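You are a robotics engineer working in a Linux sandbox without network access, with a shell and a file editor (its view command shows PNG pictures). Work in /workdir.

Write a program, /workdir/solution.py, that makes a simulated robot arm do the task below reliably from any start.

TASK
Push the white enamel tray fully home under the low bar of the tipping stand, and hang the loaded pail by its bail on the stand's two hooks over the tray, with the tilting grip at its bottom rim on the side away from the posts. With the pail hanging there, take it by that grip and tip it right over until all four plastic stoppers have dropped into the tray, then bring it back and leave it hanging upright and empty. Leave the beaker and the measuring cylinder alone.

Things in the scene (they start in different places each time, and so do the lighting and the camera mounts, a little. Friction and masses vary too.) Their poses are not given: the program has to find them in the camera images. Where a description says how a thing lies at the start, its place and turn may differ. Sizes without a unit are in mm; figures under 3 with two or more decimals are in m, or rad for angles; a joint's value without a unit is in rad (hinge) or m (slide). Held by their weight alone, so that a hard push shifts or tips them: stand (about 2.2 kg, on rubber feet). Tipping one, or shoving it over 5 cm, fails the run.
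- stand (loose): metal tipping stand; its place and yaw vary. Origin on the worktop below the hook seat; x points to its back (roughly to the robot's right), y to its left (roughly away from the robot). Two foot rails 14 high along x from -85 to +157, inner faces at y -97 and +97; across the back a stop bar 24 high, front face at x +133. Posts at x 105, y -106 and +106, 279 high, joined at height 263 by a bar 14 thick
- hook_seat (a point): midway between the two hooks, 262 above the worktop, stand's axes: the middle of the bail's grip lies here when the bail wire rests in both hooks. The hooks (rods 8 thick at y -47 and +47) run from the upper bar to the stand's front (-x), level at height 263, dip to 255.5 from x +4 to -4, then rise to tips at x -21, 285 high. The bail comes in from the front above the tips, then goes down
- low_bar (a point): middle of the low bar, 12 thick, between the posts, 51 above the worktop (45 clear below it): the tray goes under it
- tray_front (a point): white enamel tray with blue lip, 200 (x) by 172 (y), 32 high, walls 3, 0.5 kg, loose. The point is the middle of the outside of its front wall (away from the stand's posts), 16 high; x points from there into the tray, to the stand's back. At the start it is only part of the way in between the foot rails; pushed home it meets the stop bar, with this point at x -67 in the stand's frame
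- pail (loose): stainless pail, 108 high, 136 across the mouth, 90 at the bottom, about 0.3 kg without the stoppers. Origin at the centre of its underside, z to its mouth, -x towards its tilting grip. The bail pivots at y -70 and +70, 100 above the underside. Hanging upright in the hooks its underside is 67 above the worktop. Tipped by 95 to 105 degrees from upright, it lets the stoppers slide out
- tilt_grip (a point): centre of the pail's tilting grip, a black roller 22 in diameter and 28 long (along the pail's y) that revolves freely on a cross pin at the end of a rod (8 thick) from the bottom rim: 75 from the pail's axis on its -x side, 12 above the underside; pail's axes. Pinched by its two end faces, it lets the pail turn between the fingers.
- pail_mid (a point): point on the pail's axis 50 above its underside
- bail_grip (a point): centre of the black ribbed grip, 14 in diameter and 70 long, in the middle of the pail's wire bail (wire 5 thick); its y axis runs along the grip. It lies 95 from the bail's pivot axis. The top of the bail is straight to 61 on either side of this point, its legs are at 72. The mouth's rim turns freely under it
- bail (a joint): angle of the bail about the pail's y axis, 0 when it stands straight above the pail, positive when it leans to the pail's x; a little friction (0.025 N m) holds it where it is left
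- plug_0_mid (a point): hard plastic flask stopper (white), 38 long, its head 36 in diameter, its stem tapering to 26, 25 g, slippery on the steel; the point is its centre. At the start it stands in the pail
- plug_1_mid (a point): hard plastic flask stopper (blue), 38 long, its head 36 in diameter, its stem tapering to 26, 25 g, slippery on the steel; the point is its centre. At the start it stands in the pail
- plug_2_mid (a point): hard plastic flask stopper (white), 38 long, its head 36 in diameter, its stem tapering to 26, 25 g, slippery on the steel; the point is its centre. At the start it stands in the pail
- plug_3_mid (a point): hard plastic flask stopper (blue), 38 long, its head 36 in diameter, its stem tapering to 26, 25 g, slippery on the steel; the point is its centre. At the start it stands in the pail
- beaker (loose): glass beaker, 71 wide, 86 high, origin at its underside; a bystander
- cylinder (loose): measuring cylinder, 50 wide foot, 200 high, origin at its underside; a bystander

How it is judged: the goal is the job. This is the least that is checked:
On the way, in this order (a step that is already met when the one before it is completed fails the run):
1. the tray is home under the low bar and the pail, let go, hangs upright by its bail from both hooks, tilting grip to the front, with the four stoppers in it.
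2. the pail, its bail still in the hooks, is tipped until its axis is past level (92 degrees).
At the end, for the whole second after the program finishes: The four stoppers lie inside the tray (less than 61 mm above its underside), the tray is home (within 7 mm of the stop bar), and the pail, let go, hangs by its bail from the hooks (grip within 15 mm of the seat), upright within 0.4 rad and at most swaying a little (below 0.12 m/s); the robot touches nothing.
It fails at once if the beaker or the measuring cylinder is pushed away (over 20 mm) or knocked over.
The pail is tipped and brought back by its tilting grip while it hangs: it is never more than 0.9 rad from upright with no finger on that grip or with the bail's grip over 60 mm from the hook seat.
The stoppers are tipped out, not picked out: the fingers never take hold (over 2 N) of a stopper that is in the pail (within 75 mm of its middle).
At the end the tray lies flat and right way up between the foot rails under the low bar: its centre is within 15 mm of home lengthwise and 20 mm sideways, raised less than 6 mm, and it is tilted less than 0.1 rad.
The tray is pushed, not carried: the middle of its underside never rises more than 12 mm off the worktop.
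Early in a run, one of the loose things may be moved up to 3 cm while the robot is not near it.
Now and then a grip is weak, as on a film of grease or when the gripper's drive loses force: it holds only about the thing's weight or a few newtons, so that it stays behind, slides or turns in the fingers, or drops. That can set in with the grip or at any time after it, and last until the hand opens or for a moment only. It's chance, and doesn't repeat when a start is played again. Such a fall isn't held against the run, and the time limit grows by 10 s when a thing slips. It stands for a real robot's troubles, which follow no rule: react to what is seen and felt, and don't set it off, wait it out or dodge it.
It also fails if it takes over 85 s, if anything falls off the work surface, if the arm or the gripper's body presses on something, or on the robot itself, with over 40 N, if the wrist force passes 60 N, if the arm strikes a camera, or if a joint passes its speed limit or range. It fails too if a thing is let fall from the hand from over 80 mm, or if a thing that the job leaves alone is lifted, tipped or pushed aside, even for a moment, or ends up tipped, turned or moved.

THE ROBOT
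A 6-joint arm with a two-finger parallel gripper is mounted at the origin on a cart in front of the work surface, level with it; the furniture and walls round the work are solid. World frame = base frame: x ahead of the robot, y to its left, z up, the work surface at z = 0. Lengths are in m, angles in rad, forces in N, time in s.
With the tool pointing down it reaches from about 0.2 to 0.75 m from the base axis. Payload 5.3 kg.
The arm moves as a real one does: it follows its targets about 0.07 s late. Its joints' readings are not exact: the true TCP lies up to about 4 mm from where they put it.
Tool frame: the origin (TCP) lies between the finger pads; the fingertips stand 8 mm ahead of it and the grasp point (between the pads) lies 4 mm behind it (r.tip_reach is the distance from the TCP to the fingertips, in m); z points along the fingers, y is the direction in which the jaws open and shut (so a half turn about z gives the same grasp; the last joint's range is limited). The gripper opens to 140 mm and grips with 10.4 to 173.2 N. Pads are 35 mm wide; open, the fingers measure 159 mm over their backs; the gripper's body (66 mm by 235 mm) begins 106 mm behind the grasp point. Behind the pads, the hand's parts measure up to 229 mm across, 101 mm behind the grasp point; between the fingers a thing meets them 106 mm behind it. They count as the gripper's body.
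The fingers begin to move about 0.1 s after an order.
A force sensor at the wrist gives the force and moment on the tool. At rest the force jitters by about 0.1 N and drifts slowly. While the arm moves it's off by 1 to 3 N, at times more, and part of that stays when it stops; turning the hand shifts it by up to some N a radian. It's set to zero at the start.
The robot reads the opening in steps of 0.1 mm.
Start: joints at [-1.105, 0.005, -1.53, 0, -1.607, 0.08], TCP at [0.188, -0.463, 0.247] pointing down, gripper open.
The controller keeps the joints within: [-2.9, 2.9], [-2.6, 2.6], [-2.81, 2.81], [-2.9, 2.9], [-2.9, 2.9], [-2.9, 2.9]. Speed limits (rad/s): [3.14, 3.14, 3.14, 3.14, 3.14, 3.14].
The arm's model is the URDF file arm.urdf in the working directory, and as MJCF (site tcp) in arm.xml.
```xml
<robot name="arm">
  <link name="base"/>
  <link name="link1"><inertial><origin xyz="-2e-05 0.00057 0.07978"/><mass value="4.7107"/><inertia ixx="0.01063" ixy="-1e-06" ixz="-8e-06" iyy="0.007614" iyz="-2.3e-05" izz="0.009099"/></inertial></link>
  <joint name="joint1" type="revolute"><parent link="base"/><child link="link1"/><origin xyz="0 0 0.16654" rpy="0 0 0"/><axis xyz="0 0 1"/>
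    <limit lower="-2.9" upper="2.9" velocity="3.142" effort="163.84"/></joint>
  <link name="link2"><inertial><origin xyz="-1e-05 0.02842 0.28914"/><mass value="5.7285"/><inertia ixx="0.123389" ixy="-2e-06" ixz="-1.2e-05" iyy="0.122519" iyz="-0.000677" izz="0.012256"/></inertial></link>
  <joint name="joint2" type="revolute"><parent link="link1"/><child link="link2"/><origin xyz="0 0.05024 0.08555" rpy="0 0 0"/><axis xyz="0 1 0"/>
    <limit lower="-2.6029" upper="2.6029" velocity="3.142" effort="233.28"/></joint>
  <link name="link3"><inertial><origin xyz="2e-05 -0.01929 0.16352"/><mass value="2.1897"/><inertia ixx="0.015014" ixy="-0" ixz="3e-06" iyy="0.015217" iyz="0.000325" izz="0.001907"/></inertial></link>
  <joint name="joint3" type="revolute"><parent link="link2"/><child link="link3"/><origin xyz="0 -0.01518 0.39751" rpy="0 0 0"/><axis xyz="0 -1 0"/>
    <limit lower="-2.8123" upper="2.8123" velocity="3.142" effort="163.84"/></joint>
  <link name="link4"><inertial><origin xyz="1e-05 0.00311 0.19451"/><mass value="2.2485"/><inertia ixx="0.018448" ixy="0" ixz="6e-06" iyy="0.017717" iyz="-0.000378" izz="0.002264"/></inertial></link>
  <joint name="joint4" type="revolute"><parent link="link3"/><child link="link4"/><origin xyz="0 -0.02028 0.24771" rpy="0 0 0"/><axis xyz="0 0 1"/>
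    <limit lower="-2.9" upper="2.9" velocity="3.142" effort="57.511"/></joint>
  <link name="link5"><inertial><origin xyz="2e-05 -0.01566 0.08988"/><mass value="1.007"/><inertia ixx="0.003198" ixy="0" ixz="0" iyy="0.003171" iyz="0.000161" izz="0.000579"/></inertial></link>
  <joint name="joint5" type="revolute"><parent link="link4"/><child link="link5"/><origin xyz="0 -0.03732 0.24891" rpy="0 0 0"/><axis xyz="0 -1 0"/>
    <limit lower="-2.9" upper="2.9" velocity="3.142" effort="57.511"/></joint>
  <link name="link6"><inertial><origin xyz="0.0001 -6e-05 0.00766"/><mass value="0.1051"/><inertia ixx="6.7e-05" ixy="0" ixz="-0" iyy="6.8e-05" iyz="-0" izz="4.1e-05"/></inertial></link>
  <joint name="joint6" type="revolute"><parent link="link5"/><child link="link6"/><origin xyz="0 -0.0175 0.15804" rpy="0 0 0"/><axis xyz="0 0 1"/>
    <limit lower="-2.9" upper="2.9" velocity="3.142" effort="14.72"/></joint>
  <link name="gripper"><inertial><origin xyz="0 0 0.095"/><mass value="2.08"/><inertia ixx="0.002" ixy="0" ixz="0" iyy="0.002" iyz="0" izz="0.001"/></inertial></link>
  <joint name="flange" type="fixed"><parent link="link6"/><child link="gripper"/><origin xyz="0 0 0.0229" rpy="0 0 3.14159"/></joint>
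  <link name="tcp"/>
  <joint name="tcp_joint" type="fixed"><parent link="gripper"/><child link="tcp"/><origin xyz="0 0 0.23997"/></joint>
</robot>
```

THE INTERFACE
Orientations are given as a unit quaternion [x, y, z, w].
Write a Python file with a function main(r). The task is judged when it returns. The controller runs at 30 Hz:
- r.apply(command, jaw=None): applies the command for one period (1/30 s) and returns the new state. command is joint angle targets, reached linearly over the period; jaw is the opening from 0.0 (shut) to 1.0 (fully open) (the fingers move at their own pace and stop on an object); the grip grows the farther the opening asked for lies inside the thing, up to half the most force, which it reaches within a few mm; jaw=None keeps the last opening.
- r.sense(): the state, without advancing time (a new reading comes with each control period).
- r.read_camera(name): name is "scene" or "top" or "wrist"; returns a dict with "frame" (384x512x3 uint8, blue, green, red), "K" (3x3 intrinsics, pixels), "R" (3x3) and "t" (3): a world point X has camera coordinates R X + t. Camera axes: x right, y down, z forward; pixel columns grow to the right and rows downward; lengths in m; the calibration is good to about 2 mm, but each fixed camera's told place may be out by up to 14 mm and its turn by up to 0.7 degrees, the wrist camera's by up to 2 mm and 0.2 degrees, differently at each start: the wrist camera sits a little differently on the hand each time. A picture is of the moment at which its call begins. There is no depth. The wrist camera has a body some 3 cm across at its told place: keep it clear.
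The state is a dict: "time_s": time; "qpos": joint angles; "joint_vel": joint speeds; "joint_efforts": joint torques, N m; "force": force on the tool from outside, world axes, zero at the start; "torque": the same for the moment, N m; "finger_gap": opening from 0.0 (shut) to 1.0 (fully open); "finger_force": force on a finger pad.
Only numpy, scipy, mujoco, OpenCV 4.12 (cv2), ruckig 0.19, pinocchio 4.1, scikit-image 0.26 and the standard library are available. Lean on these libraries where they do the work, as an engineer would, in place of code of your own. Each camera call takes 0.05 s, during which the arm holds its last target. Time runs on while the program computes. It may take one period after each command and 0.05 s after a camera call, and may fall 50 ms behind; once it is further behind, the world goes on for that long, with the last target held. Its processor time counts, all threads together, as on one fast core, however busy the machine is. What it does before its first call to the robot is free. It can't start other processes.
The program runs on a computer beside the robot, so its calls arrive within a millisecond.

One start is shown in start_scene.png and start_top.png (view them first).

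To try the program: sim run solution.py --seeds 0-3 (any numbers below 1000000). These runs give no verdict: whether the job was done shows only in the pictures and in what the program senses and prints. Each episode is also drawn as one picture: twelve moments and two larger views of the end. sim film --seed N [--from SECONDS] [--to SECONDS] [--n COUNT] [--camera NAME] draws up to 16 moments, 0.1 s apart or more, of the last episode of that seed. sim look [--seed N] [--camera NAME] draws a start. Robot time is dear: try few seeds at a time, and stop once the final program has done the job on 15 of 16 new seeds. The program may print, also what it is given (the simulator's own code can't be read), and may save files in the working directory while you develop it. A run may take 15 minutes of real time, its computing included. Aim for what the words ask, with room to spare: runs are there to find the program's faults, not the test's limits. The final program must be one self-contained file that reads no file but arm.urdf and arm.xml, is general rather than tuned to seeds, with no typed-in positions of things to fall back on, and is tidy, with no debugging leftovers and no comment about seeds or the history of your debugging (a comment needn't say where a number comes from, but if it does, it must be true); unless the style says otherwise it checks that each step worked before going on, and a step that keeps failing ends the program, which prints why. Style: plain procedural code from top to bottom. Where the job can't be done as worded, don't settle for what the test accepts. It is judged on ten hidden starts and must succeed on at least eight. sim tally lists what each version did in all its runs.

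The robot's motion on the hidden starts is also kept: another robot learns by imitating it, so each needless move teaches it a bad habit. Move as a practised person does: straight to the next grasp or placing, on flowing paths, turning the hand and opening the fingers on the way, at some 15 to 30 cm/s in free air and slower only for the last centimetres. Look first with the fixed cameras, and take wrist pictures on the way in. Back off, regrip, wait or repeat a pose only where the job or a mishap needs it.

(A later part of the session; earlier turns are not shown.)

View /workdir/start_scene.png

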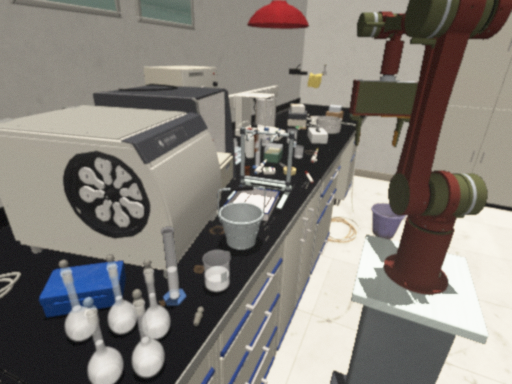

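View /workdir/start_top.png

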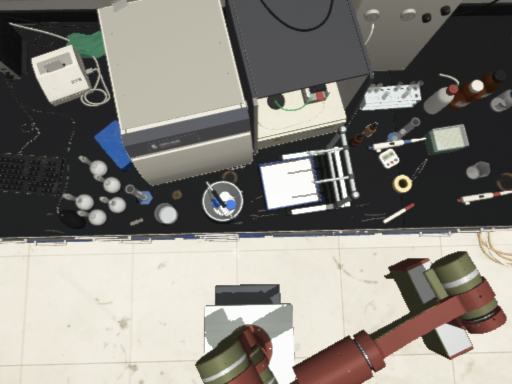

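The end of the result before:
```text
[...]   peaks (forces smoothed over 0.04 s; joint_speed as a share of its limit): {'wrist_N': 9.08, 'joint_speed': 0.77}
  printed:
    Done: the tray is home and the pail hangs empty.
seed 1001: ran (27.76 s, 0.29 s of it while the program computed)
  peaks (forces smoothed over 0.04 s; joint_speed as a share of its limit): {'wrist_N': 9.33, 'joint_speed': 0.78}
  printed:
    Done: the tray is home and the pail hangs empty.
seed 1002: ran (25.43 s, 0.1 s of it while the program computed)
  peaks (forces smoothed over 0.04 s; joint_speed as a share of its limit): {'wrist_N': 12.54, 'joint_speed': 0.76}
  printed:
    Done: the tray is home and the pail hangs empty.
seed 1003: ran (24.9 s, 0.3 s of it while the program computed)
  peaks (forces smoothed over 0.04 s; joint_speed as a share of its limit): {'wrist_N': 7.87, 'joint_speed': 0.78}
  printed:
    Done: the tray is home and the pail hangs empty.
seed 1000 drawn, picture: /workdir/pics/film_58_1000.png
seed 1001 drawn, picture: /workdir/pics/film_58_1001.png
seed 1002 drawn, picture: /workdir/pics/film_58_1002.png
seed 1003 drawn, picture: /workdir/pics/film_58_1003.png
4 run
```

```bash
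cd /workdir && cat > dev/sheet.py <<'E'
# usage: sheet.py seed:end ... ; wrist view at the top of the tip and on the way back, wrist and top view at the end
import sys,subprocess,glob,re,cv2,numpy as np
rows=[]
for a in sys.argv[1:]:
    n,T=a.split(':');T=float(T)
    out=subprocess.run(f'sim film --seed {n} --from {T-4.6:.1f} --to {T-4.0:.1f} --n 2 --camera wrist',shell=True,capture_output=True,text=True).stdout
    p=cv2.imread(re.search(r'/\S+png',out)[0]);f=cv2.imread(sorted(glob.glob(f'/workdir/pics/film_*_{n}.png'),key=lambda s:int(s.split('_')[1]))[-1])
    h=p.shape[0];w=h*4//3;R=lambda im:cv2.resize(im,(500,400),interpolation=cv2.INTER_CUBIC)
    row=np.hstack([R(p[:int(h*.62),int(w*.22):int(w*.88)]),R(p[:int(h*.62),w+int(w*.22):w+int(w*.88)]),R(f[675:1025,60:600]),R(f[675+110:675+310,600+240:600+490])])
    cv2.putText(row,n,(5,30),0,1,(0,255,255),2);rows.append(row)
cv2.imwrite('/tmp/s.png',np.vstack(rows))
E
python3 dev/sheet.py 1000:24.4 1001:27.76 1002:25.43 1003:24.9
```

View /tmp/s.png

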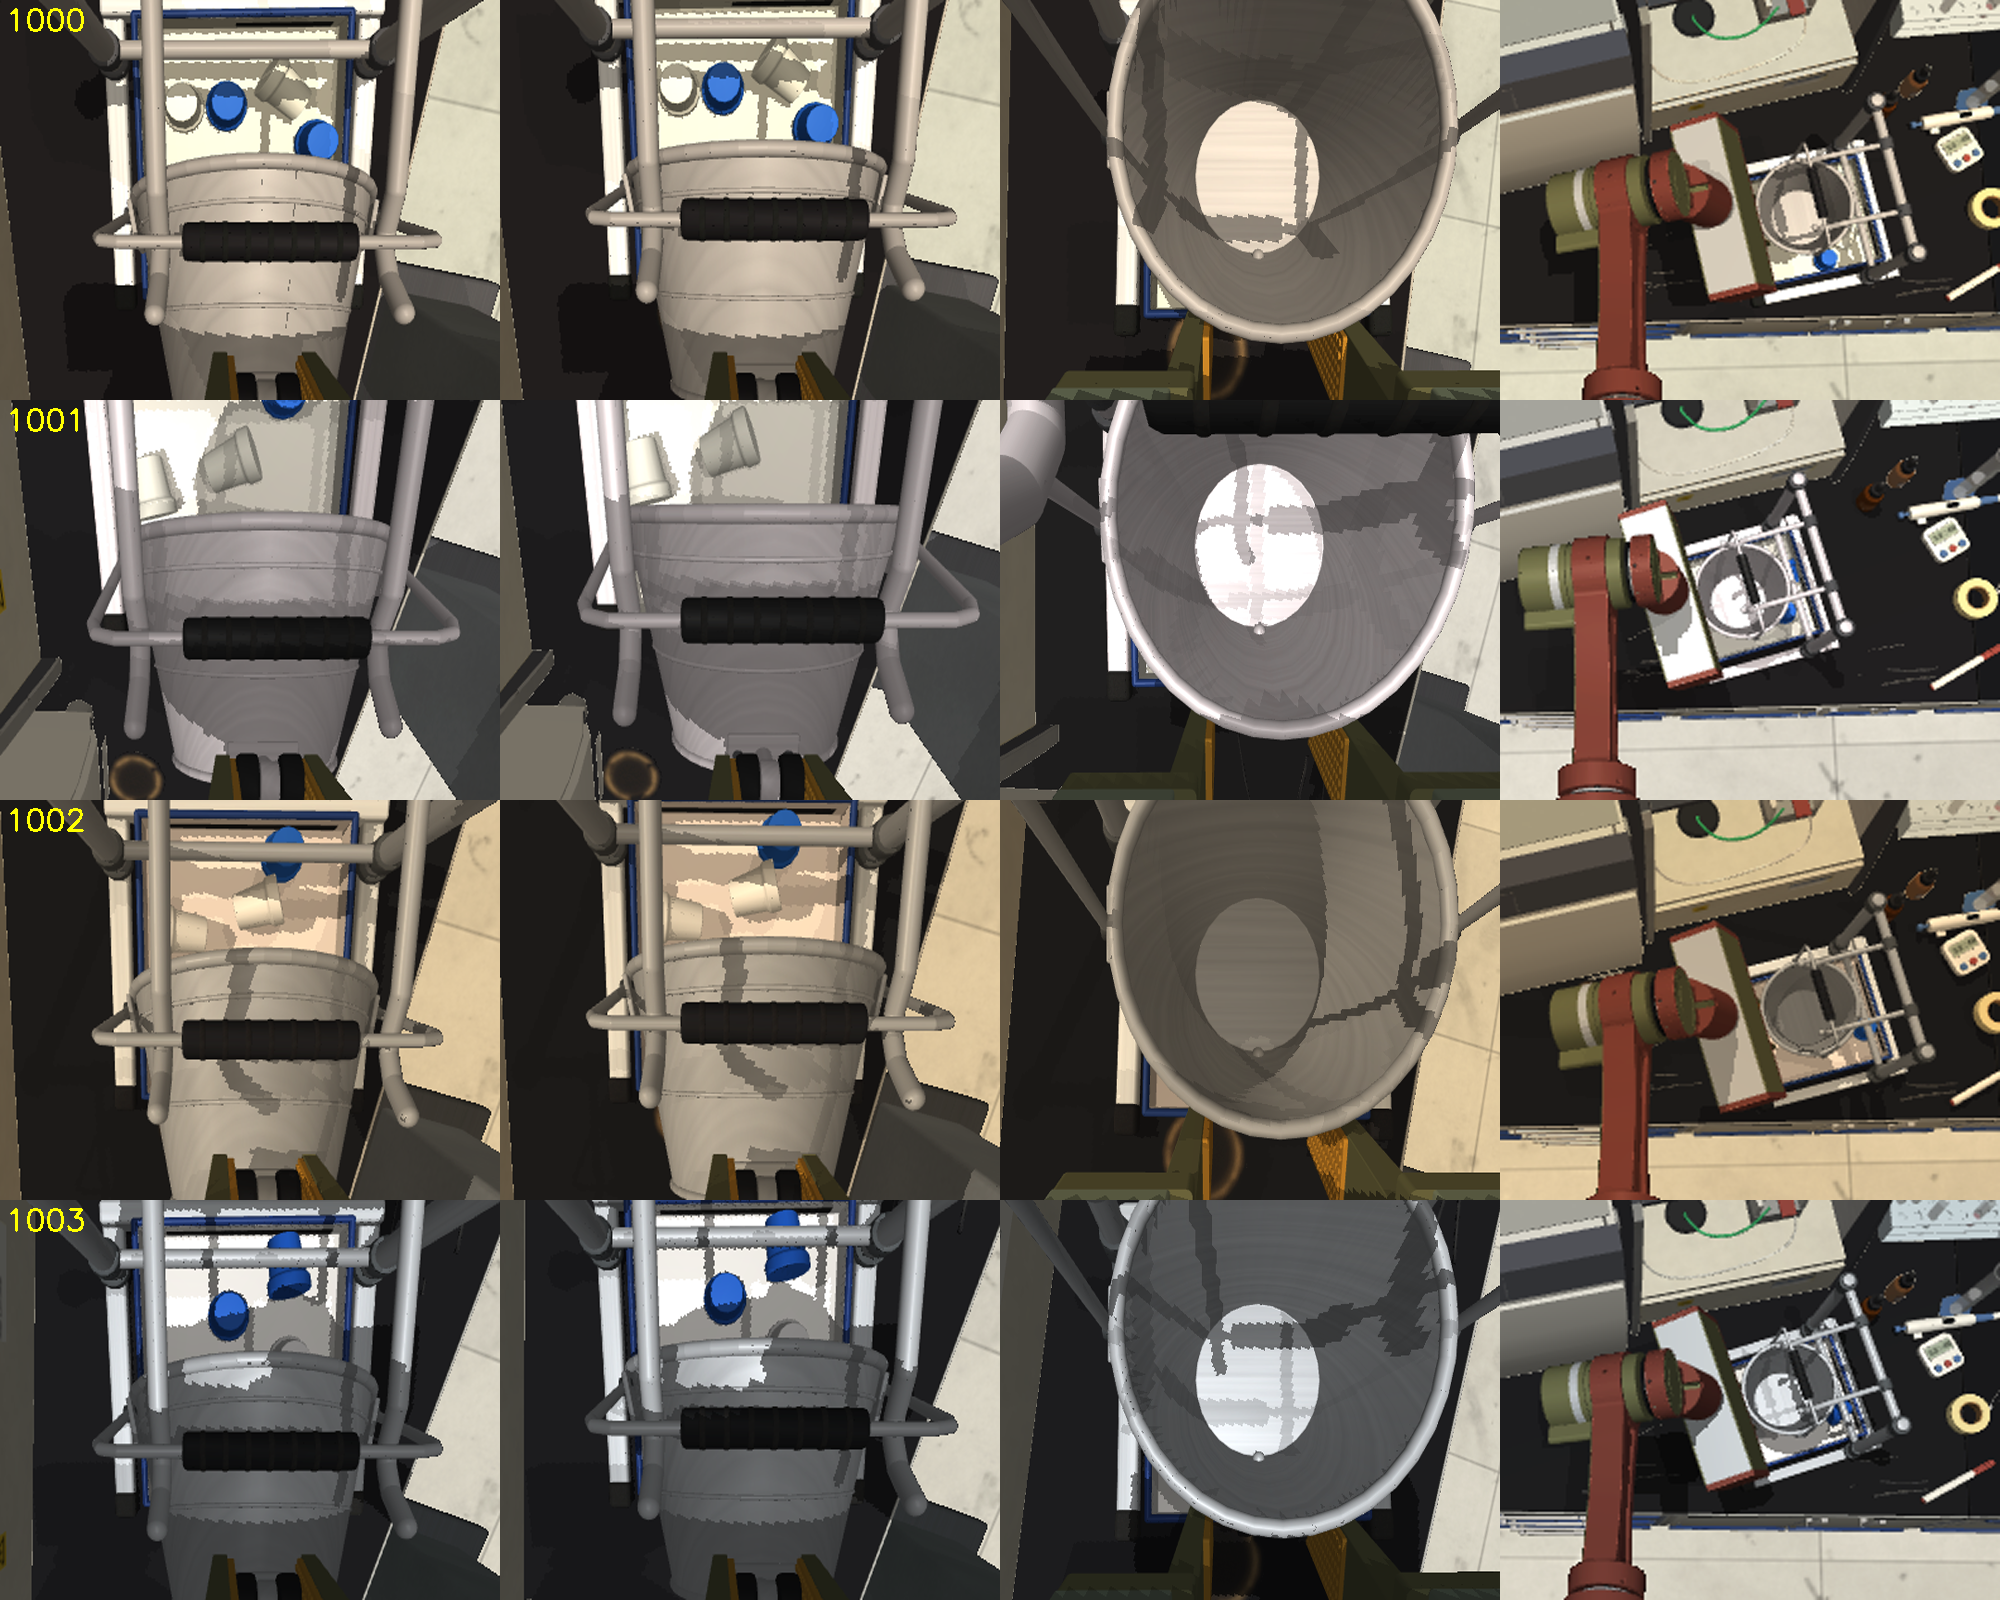

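```bash
cd /workdir && cat > dev/batch.sh <<'E'
sim run solution.py --seeds $1 | tee /tmp/batch.txt | grep -v drawn
python3 dev/sheet.py $(grep -oP '^seed \d+: ran \([\d.]+' /tmp/batch.txt | sed -E 's/seed ([0-9]+): ran \(/\1:/')
E
bash dev/batch.sh 1004-1007
```

View /tmp/s.png

```text
seed 1004: ran (24.75 s, 0.15 s of it while the program computed)
  peaks (forces smoothed over 0.04 s; joint_speed as a share of its limit): {'wrist_N': 10.49, 'joint_speed': 0.76}
  printed:
    Done: the tray is home and the pail hangs empty.
seed 1005: ran (26.09 s, 0.09 s of it while the program computed)
  peaks (forces smoothed over 0.04 s; joint_speed as a share of its limit): {'wrist_N': 8.78, 'joint_speed': 0.4}
  printed:
    Done: the tray is home and the pail hangs empty.
seed 1006: ran (24.45 s, 0.12 s of it while the program computed)
  peaks (forces smoothed over 0.04 s; joint_speed as a share of its limit): {'wrist_N': 9.52, 'joint_speed': 0.73}
  printed:
    Done: the tray is home and the pail hangs empty.
seed 1007: ran (24.47 s, 0.13 s of it while the program computed)
  peaks (forces smoothed over 0.04 s; joint_speed as a share of its limit): {'wrist_N': 9.44, 'joint_speed': 0.78}
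  printed:
    Done: the tray is home and the pail hangs empty.
4 run
```

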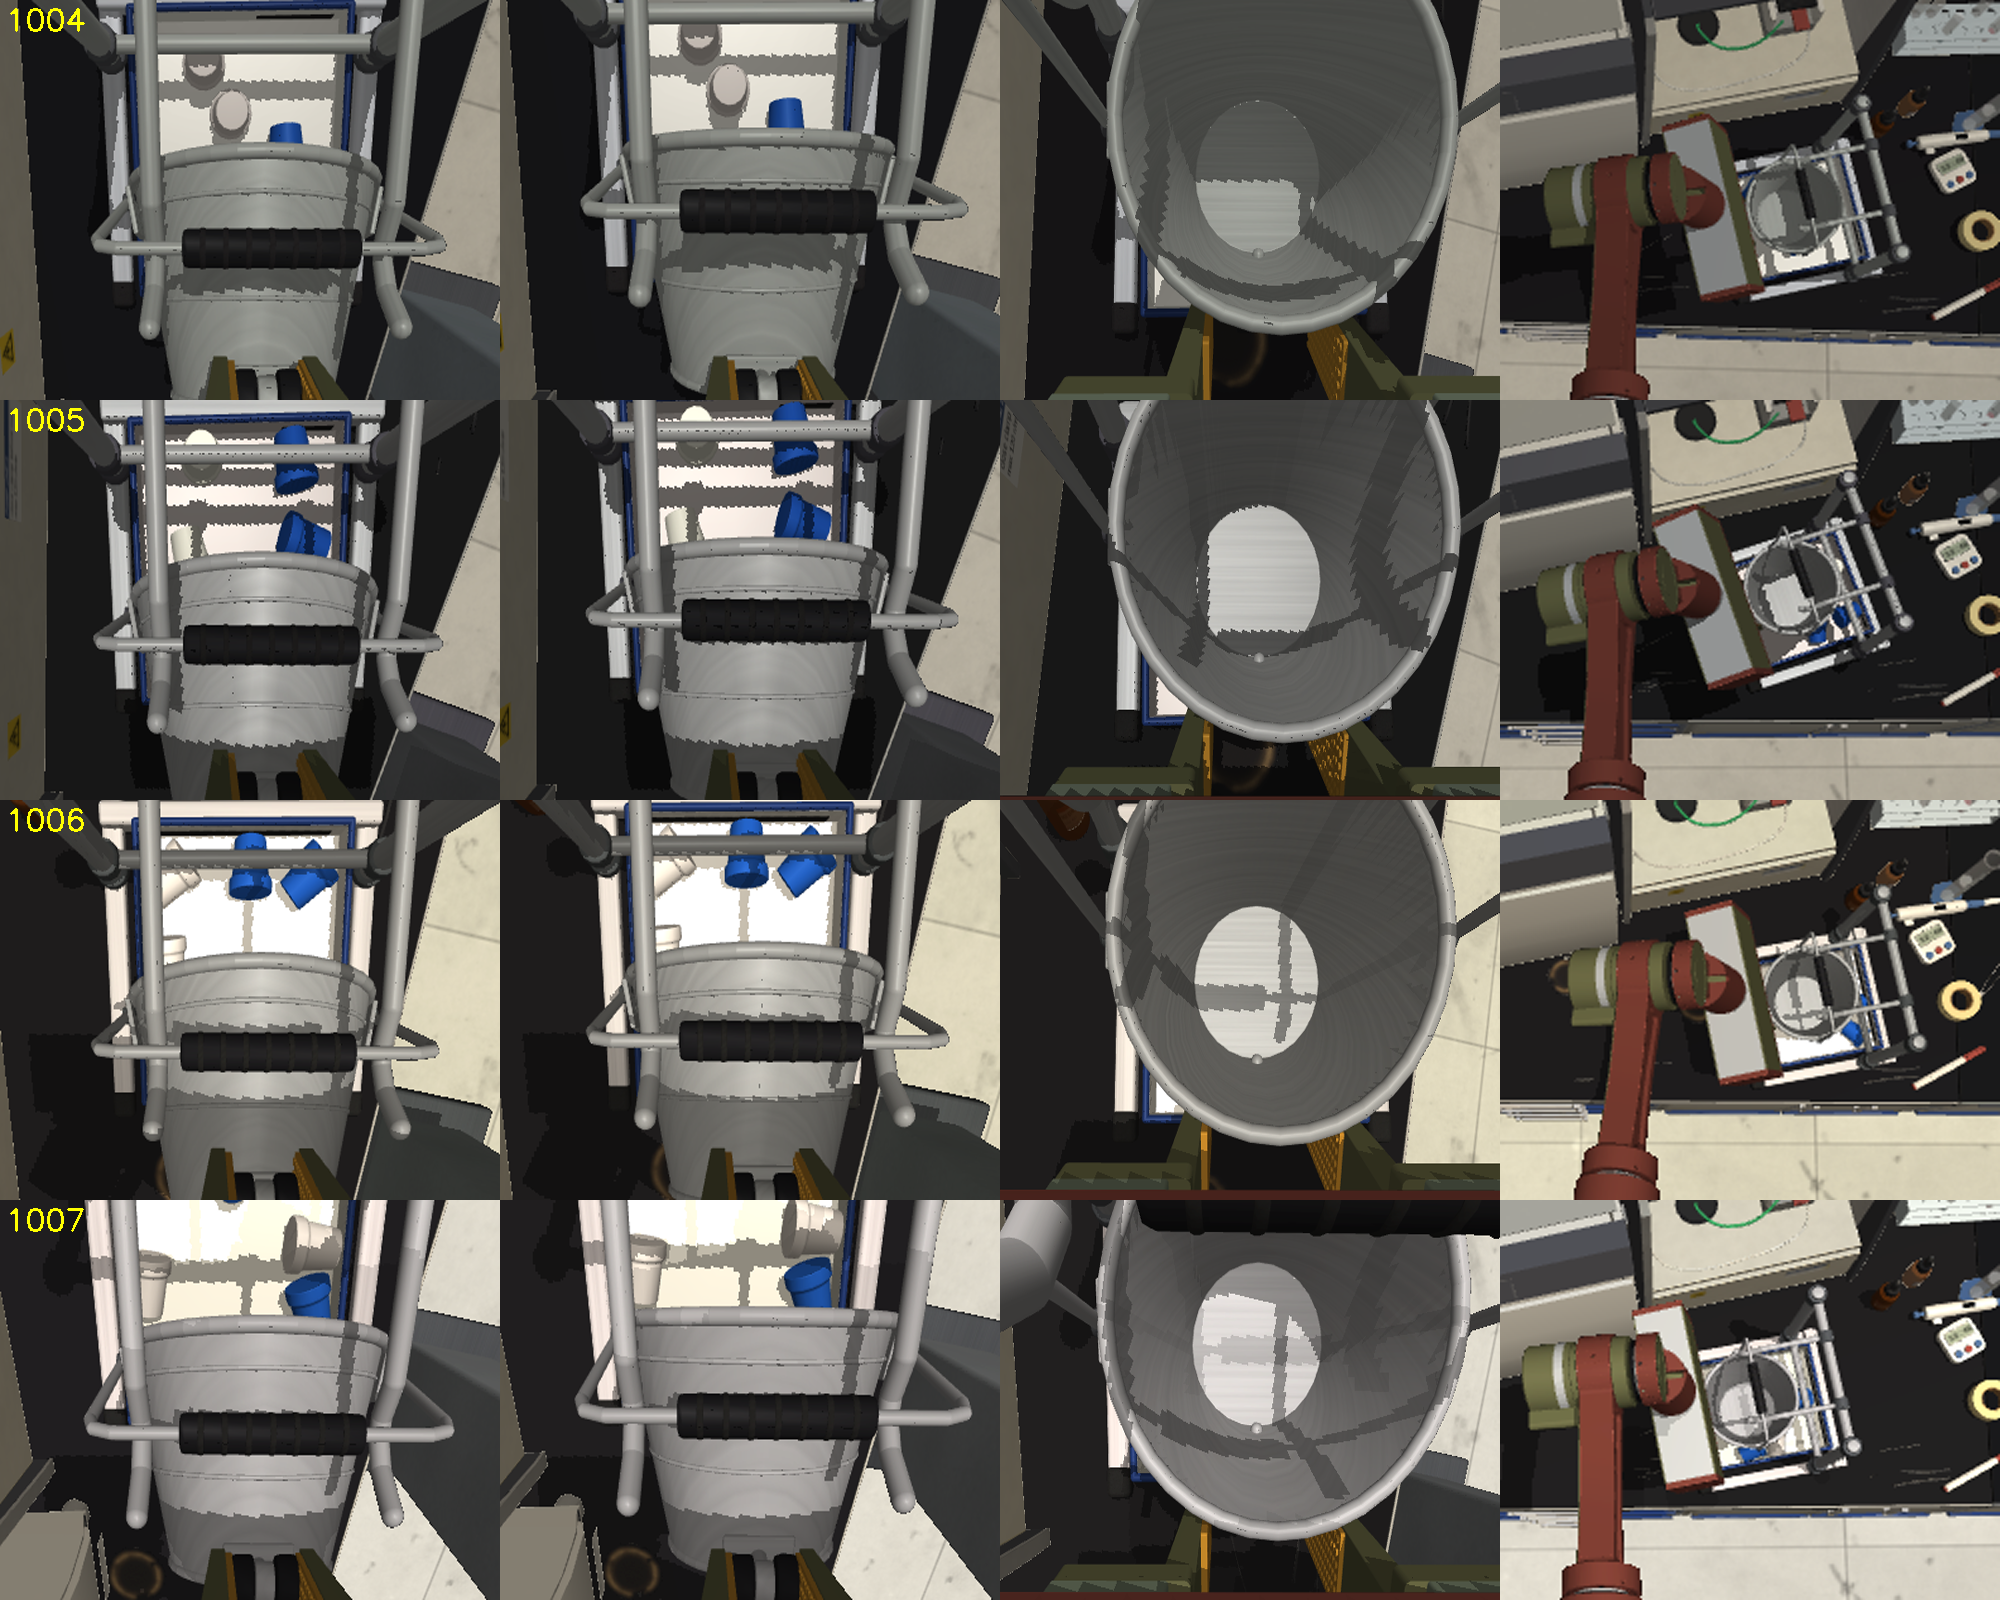

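```bash
cd /workdir && bash dev/batch.sh 1008-1011
```

View /tmp/s.png

```text
seed 1008: ran (24.34 s, 0.14 s of it while the program computed)
  peaks (forces smoothed over 0.04 s; joint_speed as a share of its limit): {'wrist_N': 9.36, 'joint_speed': 0.77}
  printed:
    Done: the tray is home and the pail hangs empty.
seed 1009: ran (24.42 s, 0.09 s of it while the program computed)
  peaks (forces smoothed over 0.04 s; joint_speed as a share of its limit): {'wrist_N': 9.4, 'joint_speed': 0.77}
  printed:
    Done: the tray is home and the pail hangs empty.
seed 1010: ran (25.3 s, 0.17 s of it while the program computed)
  peaks (forces smoothed over 0.04 s; joint_speed as a share of its limit): {'wrist_N': 15.4, 'joint_speed': 0.75}
  printed:
    Done: the tray is home and the pail hangs empty.
seed 1011: ran (26.57 s, 0.11 s of it while the program computed)
  peaks (forces smoothed over 0.04 s; joint_speed as a share of its limit): {'wrist_N': 8.88, 'joint_speed': 0.77}
  printed:
    Done: the tray is home and the pail hangs empty.
4 run
```

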